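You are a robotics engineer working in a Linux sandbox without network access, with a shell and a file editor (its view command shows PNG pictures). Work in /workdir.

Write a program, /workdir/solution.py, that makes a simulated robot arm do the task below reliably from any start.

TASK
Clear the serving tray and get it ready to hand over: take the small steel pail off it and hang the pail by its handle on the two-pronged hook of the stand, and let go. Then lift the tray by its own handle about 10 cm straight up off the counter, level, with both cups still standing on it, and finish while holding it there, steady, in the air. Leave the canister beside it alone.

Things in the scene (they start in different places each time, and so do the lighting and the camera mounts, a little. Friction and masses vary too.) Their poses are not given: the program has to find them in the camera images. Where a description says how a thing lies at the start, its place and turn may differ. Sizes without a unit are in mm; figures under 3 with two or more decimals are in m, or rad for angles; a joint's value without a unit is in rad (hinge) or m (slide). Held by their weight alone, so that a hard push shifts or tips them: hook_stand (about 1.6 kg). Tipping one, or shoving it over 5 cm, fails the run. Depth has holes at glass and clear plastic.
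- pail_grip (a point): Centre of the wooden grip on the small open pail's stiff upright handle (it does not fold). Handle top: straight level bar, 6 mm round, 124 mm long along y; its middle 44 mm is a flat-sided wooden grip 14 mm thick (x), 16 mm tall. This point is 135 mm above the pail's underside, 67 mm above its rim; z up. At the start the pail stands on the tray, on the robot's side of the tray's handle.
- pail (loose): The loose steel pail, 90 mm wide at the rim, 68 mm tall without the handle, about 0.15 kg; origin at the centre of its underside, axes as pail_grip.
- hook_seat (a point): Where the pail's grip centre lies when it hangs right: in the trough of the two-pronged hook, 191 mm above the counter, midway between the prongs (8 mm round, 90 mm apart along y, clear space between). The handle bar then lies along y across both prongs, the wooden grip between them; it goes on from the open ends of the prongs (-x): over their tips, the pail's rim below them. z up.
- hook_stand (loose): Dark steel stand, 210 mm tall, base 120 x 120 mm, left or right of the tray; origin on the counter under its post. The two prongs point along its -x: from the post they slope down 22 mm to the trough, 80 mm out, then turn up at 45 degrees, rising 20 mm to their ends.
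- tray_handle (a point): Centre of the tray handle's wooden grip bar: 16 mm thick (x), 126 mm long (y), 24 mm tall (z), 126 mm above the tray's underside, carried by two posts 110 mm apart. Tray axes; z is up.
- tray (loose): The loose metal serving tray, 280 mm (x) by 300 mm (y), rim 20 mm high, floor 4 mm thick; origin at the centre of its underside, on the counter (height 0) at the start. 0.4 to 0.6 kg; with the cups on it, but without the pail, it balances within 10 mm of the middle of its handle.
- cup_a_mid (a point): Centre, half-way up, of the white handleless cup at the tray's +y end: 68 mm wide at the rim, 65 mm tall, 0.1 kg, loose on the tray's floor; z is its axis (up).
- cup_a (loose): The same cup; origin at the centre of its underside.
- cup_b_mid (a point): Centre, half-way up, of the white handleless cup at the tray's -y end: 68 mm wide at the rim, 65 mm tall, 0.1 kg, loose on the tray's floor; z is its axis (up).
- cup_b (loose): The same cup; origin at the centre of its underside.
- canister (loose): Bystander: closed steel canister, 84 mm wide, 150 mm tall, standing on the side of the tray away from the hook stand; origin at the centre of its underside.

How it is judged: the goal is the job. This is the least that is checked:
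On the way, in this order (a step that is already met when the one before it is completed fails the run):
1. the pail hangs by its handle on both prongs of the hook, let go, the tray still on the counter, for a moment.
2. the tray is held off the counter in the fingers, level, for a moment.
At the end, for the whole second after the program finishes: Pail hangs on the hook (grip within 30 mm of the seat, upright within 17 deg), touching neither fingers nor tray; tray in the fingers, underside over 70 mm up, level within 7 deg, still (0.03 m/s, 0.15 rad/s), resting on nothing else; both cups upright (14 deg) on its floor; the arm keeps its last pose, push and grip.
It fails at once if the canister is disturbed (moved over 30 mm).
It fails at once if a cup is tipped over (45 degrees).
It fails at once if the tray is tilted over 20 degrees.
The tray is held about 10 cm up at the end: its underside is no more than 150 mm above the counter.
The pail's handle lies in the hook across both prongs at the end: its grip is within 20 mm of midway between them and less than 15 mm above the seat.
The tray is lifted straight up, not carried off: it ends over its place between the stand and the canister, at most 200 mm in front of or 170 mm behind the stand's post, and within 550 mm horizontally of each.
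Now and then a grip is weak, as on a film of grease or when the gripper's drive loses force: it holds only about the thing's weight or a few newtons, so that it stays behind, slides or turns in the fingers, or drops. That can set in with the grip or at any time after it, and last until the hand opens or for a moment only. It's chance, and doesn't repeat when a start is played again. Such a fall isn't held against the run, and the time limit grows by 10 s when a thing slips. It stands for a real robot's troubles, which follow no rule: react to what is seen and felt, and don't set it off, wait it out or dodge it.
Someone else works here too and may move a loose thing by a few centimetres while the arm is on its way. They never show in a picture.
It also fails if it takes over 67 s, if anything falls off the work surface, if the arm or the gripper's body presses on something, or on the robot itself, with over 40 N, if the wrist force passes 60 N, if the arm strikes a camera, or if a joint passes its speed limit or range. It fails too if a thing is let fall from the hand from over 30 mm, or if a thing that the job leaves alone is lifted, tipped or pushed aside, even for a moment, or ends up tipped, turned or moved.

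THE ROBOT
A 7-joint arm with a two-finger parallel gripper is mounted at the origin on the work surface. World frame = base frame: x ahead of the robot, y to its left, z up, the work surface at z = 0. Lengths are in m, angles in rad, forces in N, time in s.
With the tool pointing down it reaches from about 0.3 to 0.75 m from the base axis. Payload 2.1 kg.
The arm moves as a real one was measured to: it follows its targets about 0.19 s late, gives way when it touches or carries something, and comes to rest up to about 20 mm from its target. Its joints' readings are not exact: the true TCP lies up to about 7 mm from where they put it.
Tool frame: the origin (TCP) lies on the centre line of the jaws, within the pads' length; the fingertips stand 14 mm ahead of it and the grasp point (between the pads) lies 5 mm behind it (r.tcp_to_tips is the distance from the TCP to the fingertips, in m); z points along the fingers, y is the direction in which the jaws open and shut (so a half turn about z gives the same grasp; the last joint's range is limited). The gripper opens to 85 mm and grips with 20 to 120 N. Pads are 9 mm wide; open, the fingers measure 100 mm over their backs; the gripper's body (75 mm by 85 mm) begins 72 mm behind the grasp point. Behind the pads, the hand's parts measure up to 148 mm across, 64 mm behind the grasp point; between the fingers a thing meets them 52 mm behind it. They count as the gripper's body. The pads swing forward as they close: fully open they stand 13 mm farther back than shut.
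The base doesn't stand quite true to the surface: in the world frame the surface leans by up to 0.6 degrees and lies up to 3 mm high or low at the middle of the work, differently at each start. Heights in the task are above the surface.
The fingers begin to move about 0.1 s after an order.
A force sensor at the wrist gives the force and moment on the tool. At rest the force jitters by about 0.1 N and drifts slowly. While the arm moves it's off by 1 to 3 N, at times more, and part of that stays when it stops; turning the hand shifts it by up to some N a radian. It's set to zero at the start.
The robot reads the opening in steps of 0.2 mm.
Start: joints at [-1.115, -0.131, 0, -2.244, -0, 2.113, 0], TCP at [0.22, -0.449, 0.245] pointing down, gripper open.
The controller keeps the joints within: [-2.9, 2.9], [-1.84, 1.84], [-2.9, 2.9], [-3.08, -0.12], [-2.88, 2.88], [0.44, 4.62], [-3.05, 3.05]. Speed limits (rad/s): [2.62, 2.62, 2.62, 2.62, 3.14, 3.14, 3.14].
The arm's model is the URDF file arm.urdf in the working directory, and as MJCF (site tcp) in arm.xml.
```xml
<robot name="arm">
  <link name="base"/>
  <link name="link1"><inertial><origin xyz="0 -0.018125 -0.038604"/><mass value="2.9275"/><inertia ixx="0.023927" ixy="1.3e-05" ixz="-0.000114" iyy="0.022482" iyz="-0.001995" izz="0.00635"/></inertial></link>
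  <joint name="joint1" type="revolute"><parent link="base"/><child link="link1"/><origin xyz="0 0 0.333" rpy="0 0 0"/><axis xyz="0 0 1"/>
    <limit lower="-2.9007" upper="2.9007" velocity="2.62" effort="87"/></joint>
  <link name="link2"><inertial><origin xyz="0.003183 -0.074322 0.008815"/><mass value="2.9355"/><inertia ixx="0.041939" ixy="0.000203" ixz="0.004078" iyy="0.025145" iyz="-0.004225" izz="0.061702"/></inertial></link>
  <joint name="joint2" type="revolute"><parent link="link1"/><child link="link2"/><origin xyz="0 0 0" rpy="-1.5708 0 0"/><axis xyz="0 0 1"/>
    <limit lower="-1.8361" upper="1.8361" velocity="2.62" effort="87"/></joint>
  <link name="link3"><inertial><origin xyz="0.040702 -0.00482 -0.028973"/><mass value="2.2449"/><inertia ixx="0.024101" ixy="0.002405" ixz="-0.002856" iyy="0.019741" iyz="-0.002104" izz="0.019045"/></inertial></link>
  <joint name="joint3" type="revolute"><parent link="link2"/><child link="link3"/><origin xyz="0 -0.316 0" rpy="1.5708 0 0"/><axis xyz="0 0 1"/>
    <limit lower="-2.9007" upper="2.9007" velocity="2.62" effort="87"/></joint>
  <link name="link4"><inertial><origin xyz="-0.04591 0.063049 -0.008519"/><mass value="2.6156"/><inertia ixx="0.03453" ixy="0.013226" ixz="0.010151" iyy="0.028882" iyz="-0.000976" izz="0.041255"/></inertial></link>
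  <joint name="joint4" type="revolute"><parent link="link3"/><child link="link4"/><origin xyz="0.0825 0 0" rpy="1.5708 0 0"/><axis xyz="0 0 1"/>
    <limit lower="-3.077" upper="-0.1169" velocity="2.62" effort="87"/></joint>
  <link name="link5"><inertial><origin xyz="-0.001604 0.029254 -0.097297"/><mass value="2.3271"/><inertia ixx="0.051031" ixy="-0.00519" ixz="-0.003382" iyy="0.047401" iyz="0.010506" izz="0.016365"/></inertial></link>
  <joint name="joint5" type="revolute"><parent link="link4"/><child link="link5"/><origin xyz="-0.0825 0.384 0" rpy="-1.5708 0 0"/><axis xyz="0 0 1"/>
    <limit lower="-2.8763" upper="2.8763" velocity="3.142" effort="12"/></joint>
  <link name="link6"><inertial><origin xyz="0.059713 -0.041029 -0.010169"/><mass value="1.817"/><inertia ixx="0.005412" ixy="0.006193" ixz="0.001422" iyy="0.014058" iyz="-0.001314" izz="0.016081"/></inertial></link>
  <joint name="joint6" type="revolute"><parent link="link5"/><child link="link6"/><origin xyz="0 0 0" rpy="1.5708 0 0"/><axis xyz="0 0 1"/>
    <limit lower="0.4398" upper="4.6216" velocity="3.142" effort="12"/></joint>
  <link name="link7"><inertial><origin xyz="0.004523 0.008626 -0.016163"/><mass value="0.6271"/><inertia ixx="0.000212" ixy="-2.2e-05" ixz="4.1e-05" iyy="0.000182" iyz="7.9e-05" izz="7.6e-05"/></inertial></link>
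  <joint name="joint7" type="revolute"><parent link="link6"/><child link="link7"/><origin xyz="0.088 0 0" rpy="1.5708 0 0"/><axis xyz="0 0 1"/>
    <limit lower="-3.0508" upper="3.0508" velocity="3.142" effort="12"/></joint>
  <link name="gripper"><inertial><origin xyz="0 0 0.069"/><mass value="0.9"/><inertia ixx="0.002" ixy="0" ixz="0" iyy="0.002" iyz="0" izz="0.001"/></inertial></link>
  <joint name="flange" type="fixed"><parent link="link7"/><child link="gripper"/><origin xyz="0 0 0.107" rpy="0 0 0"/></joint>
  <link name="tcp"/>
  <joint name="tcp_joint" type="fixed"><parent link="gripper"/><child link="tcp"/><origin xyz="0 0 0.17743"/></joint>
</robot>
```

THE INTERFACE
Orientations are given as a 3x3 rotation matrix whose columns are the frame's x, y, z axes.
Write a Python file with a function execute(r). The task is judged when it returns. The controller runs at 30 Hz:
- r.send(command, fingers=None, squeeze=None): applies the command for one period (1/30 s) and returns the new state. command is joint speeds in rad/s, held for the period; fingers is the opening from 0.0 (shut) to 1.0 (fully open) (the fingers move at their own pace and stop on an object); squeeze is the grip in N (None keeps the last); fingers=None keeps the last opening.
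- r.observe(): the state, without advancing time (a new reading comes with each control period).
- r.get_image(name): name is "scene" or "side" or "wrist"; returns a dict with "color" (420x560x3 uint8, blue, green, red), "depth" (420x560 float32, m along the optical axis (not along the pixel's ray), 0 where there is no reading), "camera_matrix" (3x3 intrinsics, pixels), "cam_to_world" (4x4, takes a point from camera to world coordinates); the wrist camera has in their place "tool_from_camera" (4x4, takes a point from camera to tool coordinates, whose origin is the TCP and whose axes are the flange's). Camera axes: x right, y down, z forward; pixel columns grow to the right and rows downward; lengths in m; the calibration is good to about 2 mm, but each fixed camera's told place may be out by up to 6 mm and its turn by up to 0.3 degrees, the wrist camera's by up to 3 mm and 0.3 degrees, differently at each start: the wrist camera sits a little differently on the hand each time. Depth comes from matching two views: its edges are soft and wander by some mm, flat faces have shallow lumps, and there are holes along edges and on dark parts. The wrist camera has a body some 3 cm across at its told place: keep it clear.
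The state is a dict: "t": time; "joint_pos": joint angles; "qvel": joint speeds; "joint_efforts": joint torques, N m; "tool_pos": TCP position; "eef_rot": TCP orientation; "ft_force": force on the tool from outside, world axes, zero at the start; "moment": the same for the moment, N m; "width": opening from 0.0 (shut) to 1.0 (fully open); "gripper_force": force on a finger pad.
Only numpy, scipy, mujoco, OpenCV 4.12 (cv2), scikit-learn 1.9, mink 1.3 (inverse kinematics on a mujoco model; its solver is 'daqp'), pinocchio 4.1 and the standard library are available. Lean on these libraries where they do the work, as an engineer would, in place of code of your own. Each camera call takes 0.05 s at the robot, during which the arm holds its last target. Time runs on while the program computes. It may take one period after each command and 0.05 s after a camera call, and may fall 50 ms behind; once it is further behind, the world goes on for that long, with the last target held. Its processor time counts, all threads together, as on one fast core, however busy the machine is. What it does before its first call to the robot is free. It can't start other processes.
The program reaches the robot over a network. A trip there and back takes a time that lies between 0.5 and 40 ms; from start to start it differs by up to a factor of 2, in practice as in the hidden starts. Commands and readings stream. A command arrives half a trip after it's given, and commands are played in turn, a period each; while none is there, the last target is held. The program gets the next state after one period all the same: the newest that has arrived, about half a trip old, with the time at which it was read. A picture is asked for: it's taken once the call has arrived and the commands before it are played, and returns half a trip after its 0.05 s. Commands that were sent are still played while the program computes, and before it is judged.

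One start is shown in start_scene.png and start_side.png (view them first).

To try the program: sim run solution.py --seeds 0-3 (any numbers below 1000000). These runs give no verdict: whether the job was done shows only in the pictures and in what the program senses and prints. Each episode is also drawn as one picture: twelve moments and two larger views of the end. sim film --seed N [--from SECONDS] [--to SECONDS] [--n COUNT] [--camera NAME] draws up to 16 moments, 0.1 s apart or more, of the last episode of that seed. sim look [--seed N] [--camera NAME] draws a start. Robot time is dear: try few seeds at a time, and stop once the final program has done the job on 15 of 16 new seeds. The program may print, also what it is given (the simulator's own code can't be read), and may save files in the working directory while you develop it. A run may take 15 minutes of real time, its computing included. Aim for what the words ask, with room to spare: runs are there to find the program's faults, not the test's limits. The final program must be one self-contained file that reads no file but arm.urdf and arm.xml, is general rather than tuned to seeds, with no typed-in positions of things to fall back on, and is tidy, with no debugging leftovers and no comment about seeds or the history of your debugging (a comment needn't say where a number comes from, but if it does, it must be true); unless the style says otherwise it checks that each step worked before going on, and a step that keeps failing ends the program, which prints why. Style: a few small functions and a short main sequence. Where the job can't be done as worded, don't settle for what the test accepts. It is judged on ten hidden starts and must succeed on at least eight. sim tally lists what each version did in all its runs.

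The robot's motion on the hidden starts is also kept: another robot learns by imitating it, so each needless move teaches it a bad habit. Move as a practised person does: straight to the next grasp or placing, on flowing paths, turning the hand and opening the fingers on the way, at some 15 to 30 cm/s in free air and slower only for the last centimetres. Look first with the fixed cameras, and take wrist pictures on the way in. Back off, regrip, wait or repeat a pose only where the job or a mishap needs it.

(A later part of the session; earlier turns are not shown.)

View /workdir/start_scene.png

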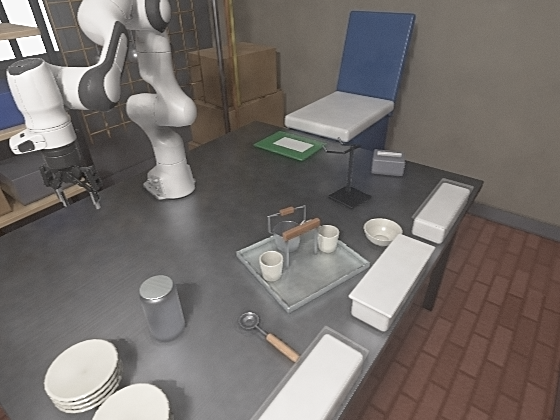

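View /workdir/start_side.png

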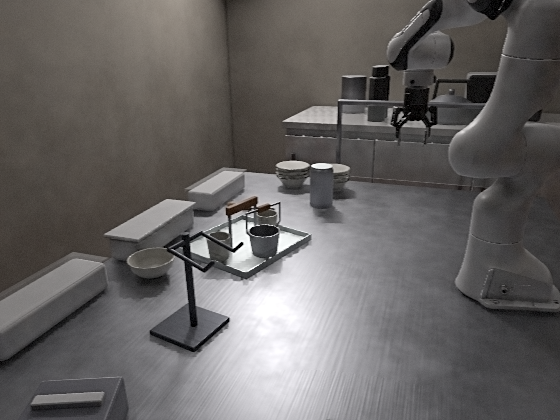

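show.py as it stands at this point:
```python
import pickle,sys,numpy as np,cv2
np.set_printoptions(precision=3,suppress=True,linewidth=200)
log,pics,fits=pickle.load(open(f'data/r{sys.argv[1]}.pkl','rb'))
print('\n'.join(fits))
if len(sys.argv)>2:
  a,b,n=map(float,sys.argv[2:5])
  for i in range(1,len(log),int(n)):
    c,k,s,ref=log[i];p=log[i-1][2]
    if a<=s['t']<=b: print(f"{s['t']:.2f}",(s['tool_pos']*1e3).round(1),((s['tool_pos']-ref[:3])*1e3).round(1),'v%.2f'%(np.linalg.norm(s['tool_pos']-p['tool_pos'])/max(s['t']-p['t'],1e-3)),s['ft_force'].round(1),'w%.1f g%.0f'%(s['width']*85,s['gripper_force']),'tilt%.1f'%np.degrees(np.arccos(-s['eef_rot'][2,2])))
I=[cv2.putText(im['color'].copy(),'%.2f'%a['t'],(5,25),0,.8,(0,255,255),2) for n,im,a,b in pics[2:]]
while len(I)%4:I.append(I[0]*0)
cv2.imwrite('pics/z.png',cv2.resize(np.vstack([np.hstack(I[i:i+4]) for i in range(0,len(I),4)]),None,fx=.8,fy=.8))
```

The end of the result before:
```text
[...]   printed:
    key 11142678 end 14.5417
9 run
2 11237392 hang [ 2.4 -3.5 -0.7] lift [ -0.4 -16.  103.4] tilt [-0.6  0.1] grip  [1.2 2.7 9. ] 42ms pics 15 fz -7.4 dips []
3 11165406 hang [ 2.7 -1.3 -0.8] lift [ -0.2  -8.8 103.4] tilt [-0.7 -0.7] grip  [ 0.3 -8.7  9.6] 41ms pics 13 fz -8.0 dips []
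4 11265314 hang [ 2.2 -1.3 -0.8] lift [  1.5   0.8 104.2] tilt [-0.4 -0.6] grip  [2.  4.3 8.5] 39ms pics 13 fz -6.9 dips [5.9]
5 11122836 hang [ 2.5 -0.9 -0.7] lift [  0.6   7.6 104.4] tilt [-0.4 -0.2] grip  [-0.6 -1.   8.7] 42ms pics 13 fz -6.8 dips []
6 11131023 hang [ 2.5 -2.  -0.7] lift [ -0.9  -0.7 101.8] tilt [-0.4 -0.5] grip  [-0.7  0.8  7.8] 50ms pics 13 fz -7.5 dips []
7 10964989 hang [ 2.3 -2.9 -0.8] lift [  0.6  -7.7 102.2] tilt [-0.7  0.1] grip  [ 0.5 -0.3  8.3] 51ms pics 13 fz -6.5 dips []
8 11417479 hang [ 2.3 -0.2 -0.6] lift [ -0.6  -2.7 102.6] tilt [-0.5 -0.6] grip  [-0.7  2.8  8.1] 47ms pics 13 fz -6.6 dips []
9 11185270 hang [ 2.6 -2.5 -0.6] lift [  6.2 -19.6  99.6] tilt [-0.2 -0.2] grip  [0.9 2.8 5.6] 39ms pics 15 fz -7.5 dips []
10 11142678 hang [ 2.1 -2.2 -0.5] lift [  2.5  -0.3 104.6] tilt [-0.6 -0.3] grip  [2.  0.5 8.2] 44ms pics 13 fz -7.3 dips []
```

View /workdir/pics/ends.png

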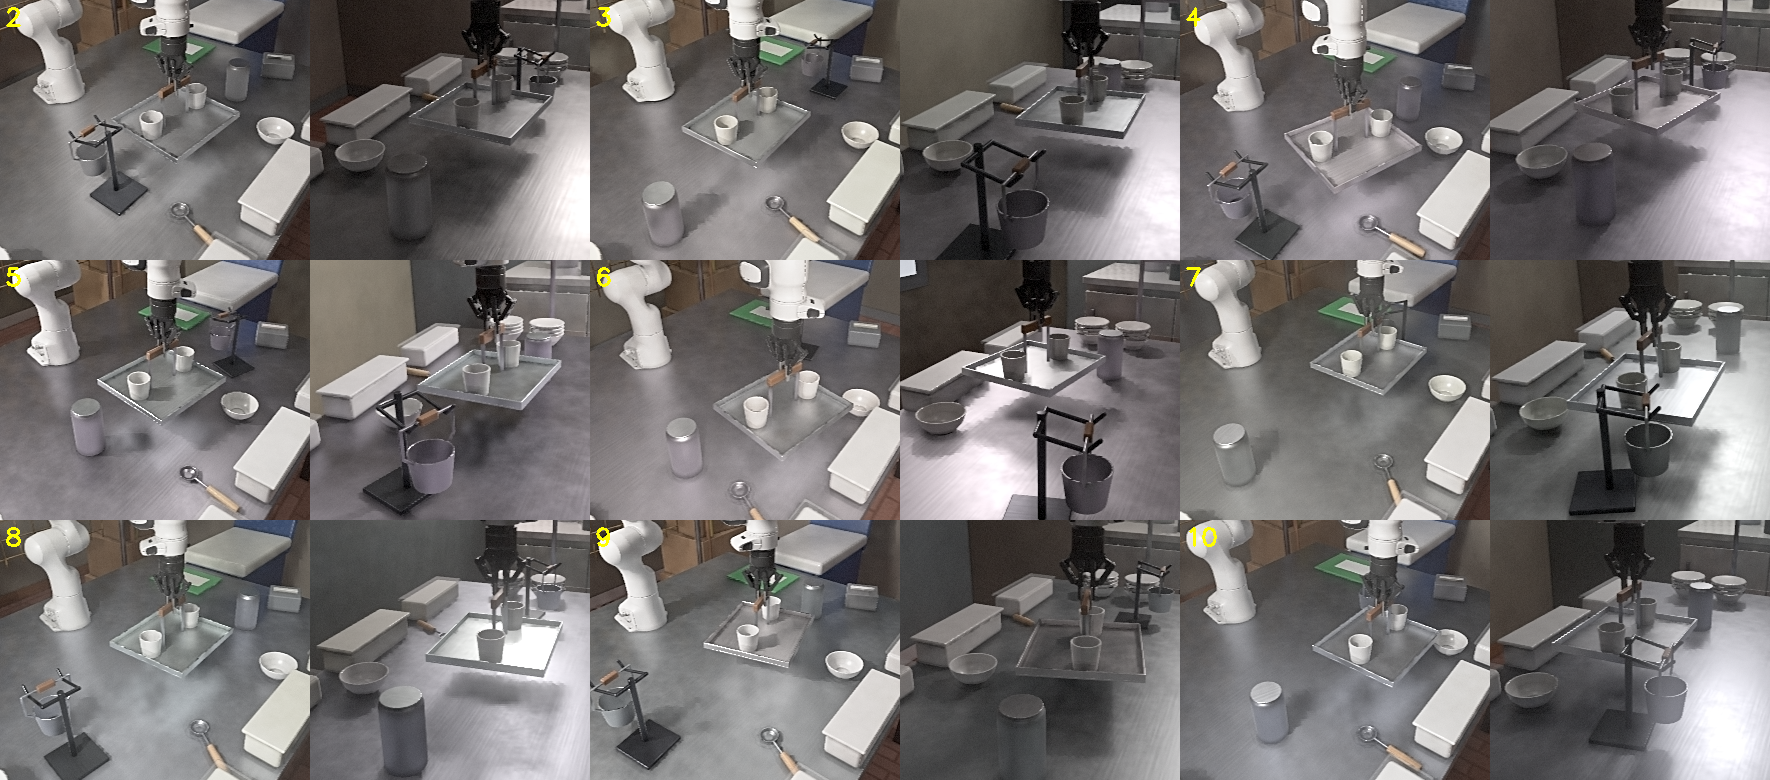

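```bash
cd /workdir; python3 show.py 11265314 5.7 6.1 1 | tail -13; python3 show.py 11185270 2 17.6 3
```

View /workdir/pics/z.png

```text
14.07 tray [ 0.601  -0.0683  0.2344 -0.3275 -0.0063 -0.0111] rel [2.  4.3 8.5] 39ms
5.72 [ 448.6 -174.7  231.9] [28.1 46.9  4.6] v0.26 [ 0.2 -0.3  0.1] w12.3 g49 tilt0.3
5.76 [ 443.2 -181.1  231.4] [26.9 48.2  4.6] v0.25 [ 0.6  0.3 -0.1] w12.3 g49 tilt0.4
5.79 [ 438.1 -187.4  230.8] [26.1 49.6  4.4] v0.25 [-0.5  0.6  0.2] w12.3 g49 tilt0.4
5.83 [ 433.3 -193.9  230.2] [25.7 50.8  4.1] v0.24 [-0.8  0.1 -1.2] w12.3 g49 tilt0.4
5.86 [ 428.9 -200.5  229.5] [25.6 51.9  3.9] v0.24 [-1.3  0.2 -1.8] w12.3 g49 tilt0.4
5.89 [ 424.7 -207.4  228.8] [25.7 52.7  3.5] v0.24 [-0.9  0.2 -1.7] w12.3 g49 tilt0.3
5.92 [ 420.7 -214.6  228.1] [26.  53.3  3.1] v0.25 [-0.7 -0.2 -1.8] w13.3 g21 tilt0.3
5.96 [ 416.6 -222.   227.3] [25.3 53.9  2.7] v0.25 [-0.2  0.4 -1.9] w13.4 g15 tilt0.3
5.99 [ 412.4 -229.5  226.6] [23.5 54.6  2.2] v0.26 [ 0.1  0.1 -0.9] w13.4 g14 tilt0.3
6.03 [ 408.1 -237.3  226.1] [20.6 55.5  2. ] v0.27 [-0.3  0.2 -1.9] w11.7 g54 tilt0.2
6.06 [ 403.9 -245.3  225.9] [16.9 56.2  1.9] v0.27 [ 1.   1.3 -2.4] w11.7 g53 tilt0.1
6.09 [ 400.  -253.6  225.9] [12.5 57.   1.9] v0.27 [ 0.2  0.9 -1.7] w11.7 g53 tilt0.1
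0.24 tray [ 0.5031  0.0898  0.1211  0.2618 -0.0032 -0.0171] rel [ 283.3  538.2 -122. ] 63ms
0.24 pail [0.4266 0.0744 0.1235 0.4973 0.0193 0.0382] rel [ 206.9  522.7 -119.6] 37ms
0.32 hook [ 0.4277 -0.3964  0.1866 -0.0061 -0.0242 -0.017 ] rel [207.9  51.9 -56.6] 56ms
2.57 pail [ 0.4305  0.0693  0.1406  0.3915  0.0147 -0.0053] rel [  20.2   29.4 -126.2] 29ms
3.04 pail [0.4293 0.0717 0.1424 0.3982 0.0116 0.0008] rel [ -1.5   3.3 -56.1] 34ms
3.92 pail [0.4293 0.0729 0.1422 0.4097 0.0051 0.0033] rel [0.3 2.8 7.9] 33ms
4.93 pail [ 0.435   0.0746  0.178   0.4056  0.0093 -0.0046] rel [ 1.1  2.8 -1.7] 33ms
6.78 pail [ 0.3496 -0.3039  0.2262  0.0072  0.0002 -0.0096] rel [ 1.8 18.   9.7] 24ms
6.78 hook [ 0.4284 -0.403   0.1962  0.0288  0.0057 -0.0111] rel [ 80.6 -81.1 -20.3] 30ms
7.16 pail [ 0.3551 -0.3801  0.2216  0.005   0.0105 -0.0068] rel [-2.3  9.2  5.8] 29ms
7.16 hook [ 0.4311 -0.4061  0.1958  0.0553  0.011  -0.009 ] rel [ 73.7 -16.8 -20. ] 24ms
8.53 pail [ 0.4327 -0.4065  0.1994  0.0669  0.0113 -0.0058] rel [1.1 4.  7.7] 28ms
8.53 hook [ 0.412  -0.4135  0.1959  0.0555  0.002  -0.0186] rel [-19.6  -2.9   4.2] 27ms
9.56 pail [ 0.3923 -0.4179  0.2348  0.0421  0.0024 -0.0048] rel [12.2  3.2  9.9] 28ms
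9.56 hook [ 0.4125 -0.4154  0.1958  0.0538  0.0017 -0.0142] rel [ 32.4   5.7 -29.1] 26ms
11.00 pail [ 0.4137 -0.4163  0.1987  0.0646 -0.0012  0.0078] rel [ 0.2  3.4 10.3] 29ms
11.00 hook [ 0.412  -0.4141  0.1963  0.0541  0.0038 -0.0143] rel [-1.5  5.6  7.9] 31ms
11.86 pail [ 0.4146 -0.4169  0.1946  0.0544  0.0068 -0.0047] rel [ -2.1   4.8 -31.3] 30ms
11.86 hook [ 0.4119 -0.4145  0.1952  0.0544  0.0015 -0.0128] rel [ -4.8   7.2 -30.7] 26ms
14.01 tray [ 0.5138  0.081   0.1272  0.2399  0.0011 -0.0091] rel [  21.8   17.1 -134.4] 48ms
14.52 tray [ 0.5127  0.0834  0.1291  0.2375 -0.0004 -0.0093] rel [  2.3   3.9 -56.4] 47ms
15.40 tray [ 0.507   0.1059  0.1285  0.2419 -0.004  -0.0081] rel [-5.3 23.8  7.4] 46ms
16.48 tray [ 0.5149  0.0855  0.1519  0.2384  0.0014 -0.0077] rel [ 0.7  2.3 -2.4] 42ms
17.48 tray [ 0.5132  0.0863  0.2281  0.2367 -0.0029 -0.0041] rel [0.9 2.8 5.6] 39ms
2.08 [362.7 -79.9 264.2] [-25.9 -58.   -5. ] v0.27 [-0.2  0.9 -0.9] w45.9 g0 tilt0.8
2.18 [371.  -53.7 266.6] [-27.8 -57.9  -4.1] v0.28 [ 0.4  0.4 -0.2] w45.9 g0 tilt1.0
2.28 [381.2 -28.  270.3] [-27.5 -57.    1.1] v0.28 [-0.7 -0.2  0.5] w45.9 g0 tilt1.2
2.38 [392.5  -2.5 273.8] [-24.5 -52.5  15.2] v0.28 [1.  1.  3.2] w45.9 g0 tilt1.3
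2.48 [402.8  21.8 273.6] [-20.2 -43.3  33.3] v0.26 [0.1 0.9 1.9] w45.9 g0 tilt1.0
2.67 [414.5  56.  249.3] [-11.9 -16.   26.8] v0.23 [0.5 1.5 0.3] w45.9 g0 tilt0.4
2.77 [418.4  64.2 233.2] [-9.6 -7.9 26.4] v0.17 [-0.1  0.6 -0.6] w45.9 g0 tilt1.1
2.87 [425.2  69.  219.7] [-4.  -1.8 28.1] v0.15 [0.5 1.  0.5] w45.9 g0 tilt0.9
2.97 [429.6  69.5 207.2] [-0.7 -0.2 28.6] v0.12 [0.7 0.  0.1] w45.9 g0 tilt0.7
3.14 [430.3  67.2 187.1] [ 0.1 -2.8 17.1] v0.11 [-0.2 -0.1 -0.7] w45.9 g0 tilt0.5
3.24 [429.2  66.8 178.6] [-0.6 -3.9 16.6] v0.08 [ 0.7 -0.2 -0.5] w45.9 g0 tilt0.6
3.34 [429.2  67.1 170.6] [-0.4 -4.2 16.6] v0.08 [-0.  -0.7  0.9] w45.9 g0 tilt0.4
3.44 [429.1  67.9 162.8] [-0.4 -3.5 16.8] v0.07 [-0.8 -0.1 -0.5] w45.9 g0 tilt0.3
3.54 [429.2  69.  155.9] [-0.2 -2.6 16.7] v0.07 [-0.5 -0.9 -0. ] w45.9 g0 tilt0.3
3.64 [429.4  69.7 148.8] [ 0.1 -1.9 12.9] v0.07 [-0.1  0.1 -0.2] w45.9 g0 tilt0.2
3.74 [429.3  70.1 142. ] [-0.  -1.6  7. ] v0.07 [-0.6 -0.6 -0.7] w45.9 g0 tilt0.2
3.84 [429.   70.1 136.7] [-0.3 -1.6  1.8] v0.05 [-0.3 -0.3 -0.4] w45.9 g0 tilt0.3
4.02 [429.4  70.1 133.3] [ 0.  -1.5 -1.6] v0.01 [ 0.   0.2 -0.3] w45.9 g0 tilt0.3
4.12 [429.6  70.2 133.3] [ 0.3 -1.5 -1.5] v0.00 [-0.1  0.1 -0.1] w36.3 g0 tilt0.3
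4.22 [429.7  70.2 133.4] [ 0.4 -1.5 -1.5] v0.00 [-0.  0.  0.] w21.5 g0 tilt0.3
4.32 [429.9  70.2 133.4] [ 0.6 -1.4 -1.4] v0.01 [-0.2 -0.1  0. ] w12.1 g49 tilt0.2
4.42 [429.9  70.2 133.4] [ 0.6 -1.4 -4.8] v0.00 [-0.1  0.2  0.2] w12.1 g49 tilt0.2
4.52 [429.9  70.3 133.5] [  0.6  -1.4 -17.5] v0.00 [-0.1  0.1 -1.6] w12.1 g49 tilt0.2
4.62 [431.7  70.7 136.1] [  2.4  -1.  -30.7] v0.05 [-0.2 -0.  -2.6] w12.1 g49 tilt0.1
4.72 [434.2  71.3 144.6] [  4.9  -0.4 -38.1] v0.11 [ 1.2 -0.6 -2.7] w12.1 g49 tilt0.4
4.82 [435.   71.7 158.7] [  5.6  -0.  -40. ] v0.16 [ 0.8 -0.3 -2.1] w12.1 g49 tilt0.4
5.00 [433.   71.8 192.4] [  4.3   2.9 -20.7] v0.19 [ 0.3 -0.4 -1.1] w12.1 g49 tilt0.4
5.10 [432.   71.7 207. ] [  6.   14.  -15.6] v0.12 [ 0.3 -0.  -0.5] w12.1 g49 tilt0.8
5.20 [429.2  70.4 216.1] [  7.9  31.9 -10.7] v0.09 [-0.2  0.9 -0.5] w12.1 g49 tilt0.8
5.30 [424.3  62.7 220.5] [ 9.1 49.9 -6.1] v0.12 [ 0.3  1.2 -1.9] w12.1 g49 tilt0.1
5.40 [421.2  46.3 221.1] [12.3 60.2 -4.5] v0.20 [ 0.9  0.9 -1.2] w12.1 g49 tilt0.5
5.50 [418.9  21.4 220.8] [16.5 62.1 -3.7] v0.27 [-1.6  1.5 -1.6] w12.1 g49 tilt0.7
5.60 [415.1  -8.  221.5] [19.1 59.6 -2. ] v0.30 [ 1.1 -1.  -1.3] w12.1 g49 tilt0.6
5.70 [408.5 -37.4 222.9] [18.9 56.9  0.5] v0.30 [ 0.1 -3.  -1.7] w12.1 g49 tilt0.3
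5.80 [400.  -64.5 224. ] [16.8 56.6  2.7] v0.28 [-0.  -1.2 -2. ] w12.1 g49 tilt0.1
5.90 [391.2 -89.3 224. ] [14.5 58.6  3.8] v0.26 [-0.2  0.4 -1. ] w12.1 g49 tilt0.1
6.00 [ 383.8 -113.9  223.4] [13.5 60.9  4.2] v0.26 [ 0.8 -0.1 -1.6] w12.1 g49 tilt0.1
6.10 [ 376.8 -139.6  223.7] [12.9 62.   5.6] v0.27 [ 0.7 -0.3 -2.2] w12.1 g49 tilt0.3
6.20 [ 368.9 -166.3  223.2] [11.4 62.1  6.2] v0.28 [-0.5  0.5 -3.2] w12.1 g49 tilt0.6
6.30 [ 361.  -193.   222.1] [ 7.6 62.7  5.7] v0.28 [-0.2 -0.1 -1.3] w12.1 g49 tilt0.7
6.40 [ 354.5 -219.6  220.7] [ 2.5 64.   4.5] v0.27 [-1.6 -0.2 -2.5] w12.1 g49 tilt0.7
6.50 [ 350.8 -246.3  219.8] [-0.1 65.2  3.7] v0.27 [ 1.1  1.3 -1.1] w12.1 g49 tilt0.6
6.60 [ 349.4 -273.4  219.2] [-0.5 66.   3.3] v0.27 [-0.7  0.1 -2.4] w12.1 g49 tilt0.5
6.70 [ 348.5 -301.1  218.1] [-0.4 63.3  2.3] v0.28 [ 0.7 -0.5 -1.7] w12.1 g49 tilt0.4
6.88 [ 347.1 -347.3  213.6] [-5.2 35.6 -3.5] v0.23 [-0.6 -2.2 -1.6] w12.1 g49 tilt0.2
6.97 [ 347.8 -364.8  210.8] [-13.5  30.9  -9.8] v0.16 [-1.3 -0.6 -1.9] w12.1 g49 tilt0.1
7.08 [ 351.6 -379.3  211.8] [-18.1  25.5 -11.9] v0.15 [-0.6 -0.9 -3.1] w12.1 g49 tilt0.0
7.26 [ 365.5 -397.2  221.1] [-11.7  10.3  -3.3] v0.11 [-0.1 -1.5 -1.5] w12.1 g49 tilt0.2
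7.36 [ 372.1 -401.1  223.9] [-13.    7.5  -0.5] v0.07 [-0.5 -1.4 -1.1] w12.1 g49 tilt0.2
7.46 [ 378.8 -404.   224.6] [-14.2   5.6   0.2] v0.07 [-0.5 -0.2 -0.9] w12.1 g49 tilt0.1
7.56 [ 385.1 -406.6  223.6] [-15.8   3.1   0.1] v0.07 [-1.  -0.5 -1.3] w12.1 g49 tilt0.1
7.66 [ 390.9 -408.5  222. ] [-17.9   0.9  -0.5] v0.07 [-1.1 -1.2 -1.2] w12.1 g49 tilt0.1
7.76 [ 398.  -409.2  220.8] [-18.7  -0.1  -0.7] v0.08 [-0.8 -0.4 -1.8] w12.1 g49 tilt0.1
7.86 [ 406.5 -408.7  220.4] [-18.2   0.2   0.1] v0.09 [ 0.  -0.4 -3.2] w12.1 g49 tilt0.1
7.96 [ 415.4 -407.8  220.6] [-12.9   1.    5.7] v0.09 [ 0.1 -0.1 -1.2] w12.1 g49 tilt0.1
8.06 [ 423.9 -407.4  220.2] [-5.5  1.3 13.1] v0.08 [ 1.  -0.1 -0.9] w12.1 g49 tilt0.2
8.16 [ 427.9 -406.2  215.8] [-2.5  2.5 16.7] v0.07 [ 0.9 -0.5 -0.6] w12.1 g49 tilt0.2
8.26 [ 427.8 -405.   206.9] [-3.4  3.7 14.6] v0.09 [ 0.6 -0.9 -1.1] w12.1 g49 tilt0.9
8.36 [ 429.  -406.4  197.7] [-2.5  2.2  8.7] v0.09 [-0.4 -0.4 -2. ] w12.1 g49 tilt1.1
8.46 [ 431.  -408.8  190.9] [-0.6 -0.2  2.9] v0.05 [-6.3  0.4 13.6] w12.1 g51 tilt0.9
8.68 [ 432.3 -411.4  192. ] [ 0.6 -2.7 -2.1] v0.00 [-1.5 -0.5  0.7] w12.1 g49 tilt0.3
8.78 [ 432.6 -411.2  192.3] [  1.   -2.5 -16. ] v0.01 [-1.2 -0.3 -0.8] w12.1 g49 tilt0.3
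8.88 [ 434.5 -411.4  195. ] [  2.9  -2.8 -23.7] v0.05 [ 0.2  0.4 -3. ] w12.1 g49 tilt0.1
8.98 [ 437.4 -412.2  202.2] [  8.9  -3.1 -21.3] v0.09 [ 0.4 -0.2 -3.1] w12.1 g49 tilt0.5
9.08 [ 437.1 -412.   211.7] [ 20.7  -1.2 -13.3] v0.10 [ 0.2 -0.6 -1.3] w12.1 g49 tilt0.6
9.18 [ 431.  -411.   219.1] [30.2  1.9 -5.9] v0.10 [ 0.1  0.6 -1.7] w12.1 g49 tilt0.1
9.28 [ 424.1 -414.4  225. ] [39.1  0.8  0.2] v0.10 [ 0.9 -0.6 -1.6] w12.1 g49 tilt0.4
9.38 [ 412.3 -418.1  227.6] [43.1 -0.7  3. ] v0.14 [ 0.3 -0.1 -1. ] w12.1 g49 tilt0.4
9.48 [ 395.1 -420.4  226.7] [37.3 -1.5  2.2] v0.19 [ 0.5 -1.4 -1.3] w12.1 g49 tilt0.1
9.66 [ 362.9 -421.4  223. ] [ 7.3 -1.7 -1.5] v0.15 [-1.6 -1.1 -1.8] w12.1 g49 tilt0.9
9.76 [ 354.8 -421.1  223.3] [-6.9 -1.2 -1.2] v0.05 [-1.6 -0.8 -1.4] w12.1 g49 tilt0.7
9.86 [ 355.3 -420.3  225.1] [-14.3  -0.5   0.8] v0.03 [-0.2 -1.7 -0.1] w12.1 g49 tilt0.3
9.96 [ 358.8 -417.7  225.4] [-18.7   2.    1.3] v0.05 [ 0.1 -1.  -1.5] w12.1 g49 tilt0.3
10.06 [ 363.2 -414.1  225.1] [-22.3   5.3   2. ] v0.06 [-0.9 -0.  -1.2] w12.1 g49 tilt0.3
10.16 [ 369.  -412.1  224.8] [-24.5   6.8   2.7] v0.07 [-1.1 -0.1 -1.2] w12.1 g49 tilt0.2
10.26 [ 377.2 -412.7  224.4] [-24.1   5.9   3.4] v0.09 [-0.4 -0.1 -1.6] w12.1 g49 tilt0.1
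10.36 [ 387.2 -414.6  223.4] [-21.3   3.7   4.4] v0.11 [-0.  -0.3 -1.8] w12.1 g49 tilt0.1
10.46 [ 397.3 -416.2  221.4] [-13.3   1.9   9.3] v0.10 [-0.1 -0.4 -1.6] w12.1 g49 tilt0.2
10.56 [ 405.6 -417.1  218.3] [-5.9  1.  14. ] v0.08 [ 0.4 -0.1 -0.8] w12.1 g49 tilt0.2
10.66 [ 408.9 -416.3  211. ] [-3.5  1.8 14.7] v0.09 [ 0.3 -0.7 -2.4] w12.1 g49 tilt0.1
10.76 [ 410.1 -416.3  202.5] [-2.9  1.8 11.8] v0.08 [-0.6 -0.8 -1.4] w12.1 g49 tilt0.5
10.86 [ 411.6 -417.7  195.1] [-1.6  0.3  6.7] v0.07 [ 0.2 -0.9 -1. ] w12.1 g49 tilt0.5
11.08 [ 414.  -420.1  187. ] [ 0.7 -2.1 -0.8] v0.03 [-1.1 -0.2  0.1] w12.1 g49 tilt0.3
11.18 [ 414.2 -420.3  187.1] [ 1.  -2.3 -0.7] v0.00 [-0.7 -0.7 -0.6] w12.7 g33 tilt0.2
11.28 [ 414.6 -420.7  187.3] [ 1.4 -2.7 -0.6] v0.01 [-0.1 -0.5 -0.1] w26.7 g0 tilt0.1
11.38 [ 414.8 -420.8  187.4] [ 1.6 -2.8 -1.6] v0.00 [-0.5 -0.6 -0.2] w41.7 g0 tilt0.1
11.48 [ 414.9 -420.9  187.4] [  1.6  -2.8 -11.6] v0.00 [-0.4 -0.7  0.1] w45.9 g0 tilt0.1
11.58 [ 415.6 -421.4  189.7] [  2.3  -3.3 -24.7] v0.05 [-0.5 -0.8 -0.9] w45.9 g0 tilt0.2
11.68 [ 417.6 -423.   198.9] [  4.3  -5.  -31.5] v0.12 [-1.7 -1.  -1.9] w45.9 g0 tilt0.8
11.78 [ 417.7 -422.8  213.4] [  4.4  -4.8 -33. ] v0.16 [-0.5 -0.3 -0.6] w45.9 g0 tilt1.0
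11.96 [ 415.2 -420.3  242.5] [  0.9  -8.1 -16.7] v0.16 [ 0.4 -0.7  2.2] w45.9 g0 tilt0.8
12.06 [ 414.4 -418.9  254.5] [ -2.4 -21.1 -12.9] v0.11 [-0.6 -1.5  0.1] w45.9 g0 tilt0.9
12.16 [ 413.5 -412.8  261. ] [ -7.3 -38.   -9.5] v0.10 [-1.7 -1.  -0.8] w45.9 g0 tilt0.4
12.26 [ 417.  -401.9  264.2] [ -8.7 -54.2  -6.8] v0.14 [-0.8 -2.9 -0.1] w45.9 g0 tilt0.2
12.36 [ 425.4 -385.   266. ] [ -5.1 -64.7  -5.2] v0.22 [-0.3 -1.5  0.4] w45.9 g0 tilt0.2
12.46 [ 434.2 -359.9  268.6] [ -1.2 -67.2  -2.9] v0.29 [-0.4 -0.5  0.3] w45.9 g0 tilt0.2
12.56 [ 440.2 -329.5  271.7] [ -0.1 -64.3  -0.1] v0.32 [ 0.3 -0.7 -0.1] w45.9 g0 tilt0.3
12.66 [ 442.1 -297.4  273.9] [ -3.  -59.7   1.9] v0.32 [ 1.1  0.1 -0.6] w45.9 g0 tilt0.5
12.76 [ 442.4 -267.5  274.8] [ -7.6 -57.3   2.5] v0.29 [ 0.4 -1.4 -1.7] w45.9 g0 tilt0.5
12.86 [ 443.8 -240.5  274.3] [-11.1 -57.9   1.8] v0.26 [-0.4 -0.4  0.6] w45.9 g0 tilt0.3
12.96 [ 447.2 -214.8  273.2] [-12.5 -59.7   0.4] v0.26 [-0.6 -0.5  0.4] w45.9 g0 tilt0.2
13.06 [ 452.4 -188.4  272.1] [-12.2 -60.8  -1. ] v0.27 [-0.4  0.1  0.1] w45.9 g0 tilt0.2
13.16 [ 458.3 -160.7  271.5] [-11.2 -60.6  -1.7] v0.29 [-1.5 -1.4  0.5] w45.9 g0 tilt0.2
13.26 [ 463.9 -132.5  271.7] [-10.5 -60.   -1.8] v0.29 [ 0.6 -2.4  0.2] w45.9 g0 tilt0.2
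13.36 [ 468.6 -104.7  272.3] [-10.7 -59.6  -1.4] v0.28 [-0.  -1.5 -0.2] w45.9 g0 tilt0.2
13.46 [473.2 -77.6 273.4] [-10.9 -60.1  -0.6] v0.27 [-0.6 -0.2 -0. ] w45.9 g0 tilt0.1
13.56 [476.8 -50.8 273.5] [-12.1 -60.8  -0.7] v0.27 [-0.1  0.2 -0. ] w45.9 g0 tilt0.1
13.66 [479.  -23.8 273.6] [-14.8 -60.9   0.1] v0.27 [ 0.2 -0.7 -0.6] w45.9 g0 tilt0.1
13.76 [480.4   3.5 273.8] [-17.5 -56.8   9. ] v0.27 [-0.1  0.3 -0.5] w45.9 g0 tilt0.1
13.86 [485.6  30.2 274.3] [-15.4 -47.6  26.4] v0.27 [-0.4  0.1  0.9] w45.9 g0 tilt0.6
14.04 [493.   69.5 255.9] [ -9.9 -17.6  28.9] v0.24 [-0.7  1.7  1.3] w45.9 g0 tilt0.5
14.14 [495.6  80.6 237.6] [-9.7 -7.6 27.9] v0.19 [-0.5  1.2  0.2] w45.9 g0 tilt0.3
14.24 [500.1  84.9 222.1] [-8.  -1.1 28. ] v0.16 [-0.8  0.3 -0.3] w45.9 g0 tilt0.6
14.34 [505.8  84.6 207.4] [-5.1  1.2 28.8] v0.15 [ 0.9  0.1 -0.4] w45.9 g0 tilt0.4
14.44 [509.   81.4 194.5] [-4.3  0.2 29.3] v0.13 [ 0.5 -0.2  0.3] w45.9 g0 tilt0.3
14.62 [510.9  78.4 173.8] [-2.6 -2.9 17.1] v0.11 [ 0.2 -0.7 -1. ] w45.9 g0 tilt0.2
14.72 [511.3  78.5 165. ] [-1.9 -3.8 16.3] v0.08 [-0.1 -0.7 -0. ] w45.9 g0 tilt0.3
14.82 [512.4  78.6 156.9] [-0.5 -4.2 16.2] v0.08 [-0.1 -0.8  1. ] w45.9 g0 tilt0.2
14.92 [513.1  78.9 149. ] [ 0.2 -4.1 16.4] v0.07 [ 0.4 -0.2 -0. ] w45.9 g0 tilt0.1
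15.02 [513.3  79.6 142. ] [ 0.5 -3.7 16.2] v0.07 [0.8 0.5 0.3] w45.9 g0 tilt0.1
15.12 [513.1  80.6 135.1] [ 0.4 -2.8 12.5] v0.07 [-0.2  0.1  0. ] w45.9 g0 tilt0.1
15.22 [512.6  81.5 128.5] [-0.1 -1.9  6.9] v0.06 [-0.3 -0.5 -0.1] w45.9 g0 tilt0.1
15.32 [512.2  82.  123.5] [-0.5 -1.4  1.9] v0.04 [-0.1 -0.4 -0.7] w45.9 g0 tilt0.2
15.50 [512.6  82.1 120.2] [-0.2 -1.3 -1.3] v0.00 [-0.2 -0.3 -0.4] w45.9 g0 tilt0.2
15.60 [512.8  82.1 120.3] [ 0.  -1.2 -1.3] v0.00 [-0.1 -0.1  0. ] w36.3 g0 tilt0.1
15.70 [512.8  82.1 120.3] [ 0.1 -1.2 -1.2] v0.00 [-0.4 -0.3 -0.2] w21.5 g0 tilt0.1
15.80 [513.2  82.2 120.7] [ 0.5 -1.1 -0.9] v0.00 [-0.7 -0.3  1.7] w12.9 g98 tilt0.0
15.90 [513.2  82.2 120.7] [ 0.5 -1.1 -4.2] v0.00 [-0.6 -0.3  1.7] w12.9 g98 tilt0.0
16.00 [513.3  82.2 120.8] [  0.6  -1.1 -14.2] v0.00 [ 0.5 -0.2 -2.1] w12.9 g97 tilt0.0
16.10 [513.9  82.3 121.8] [  1.2  -1.  -24.2] v0.02 [-1.1  0.2 -4.5] w13.8 g64 tilt0.1
16.20 [514.9  82.6 125.7] [  2.2  -0.7 -31.2] v0.05 [-0.5 -0.5 -8.4] w12.5 g102 tilt0.3
16.30 [514.9  82.9 132.3] [  2.1  -0.5 -35.6] v0.08 [-0.4  0.  -8.8] w12.5 g102 tilt0.1
16.40 [514.4  83.1 143.3] [  1.6  -0.3 -35.6] v0.13 [ 0.5  0.9 -8.5] w12.5 g102 tilt0.1
16.57 [514.3  83.4 170. ] [  1.6   0.  -19.9] v0.15 [ 0.4 -0.  -6.6] w12.5 g102 tilt0.1
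16.68 [514.1  83.4 181.6] [  1.3   0.  -19.3] v0.10 [ 0.1  0.1 -7.3] w12.5 g102 tilt0.5
16.77 [512.5  83.1 189.5] [ -0.2  -0.2 -22. ] v0.07 [-0.9 -0.7 -7.1] w12.5 g102 tilt0.4
16.88 [511.2  82.9 196. ] [ -1.6  -0.4 -22. ] v0.06 [-0.5 -0.6 -8.2] w12.5 g102 tilt0.1
16.98 [511.1  83.  202.6] [ -1.6  -0.3 -17.9] v0.07 [-0.5 -0.7 -8.6] w12.5 g102 tilt0.1
17.07 [512.2  83.3 209.9] [ -0.6  -0.1 -11.1] v0.08 [-0.2 -0.8 -7.9] w12.5 g102 tilt0.1
17.18 [513.3  83.6 216.7] [ 0.5  0.2 -4.4] v0.06 [ 0.  -0.1 -7. ] w12.5 g102 tilt0.1
17.27 [513.5  83.6 221.2] [0.7 0.3 0.2] v0.04 [-0.4 -0.3 -6.7] w12.5 g102 tilt0.2
17.38 [512.9  83.6 222.7] [0.2 0.2 1.6] v0.01 [-0.3 -0.2 -7.1] w12.5 g102 tilt0.2
17.55 [512.2  83.5 222.5] [-0.5  0.1  1.4] v0.00 [-0.2 -0.5 -7.2] w12.5 g102 tilt0.1
```

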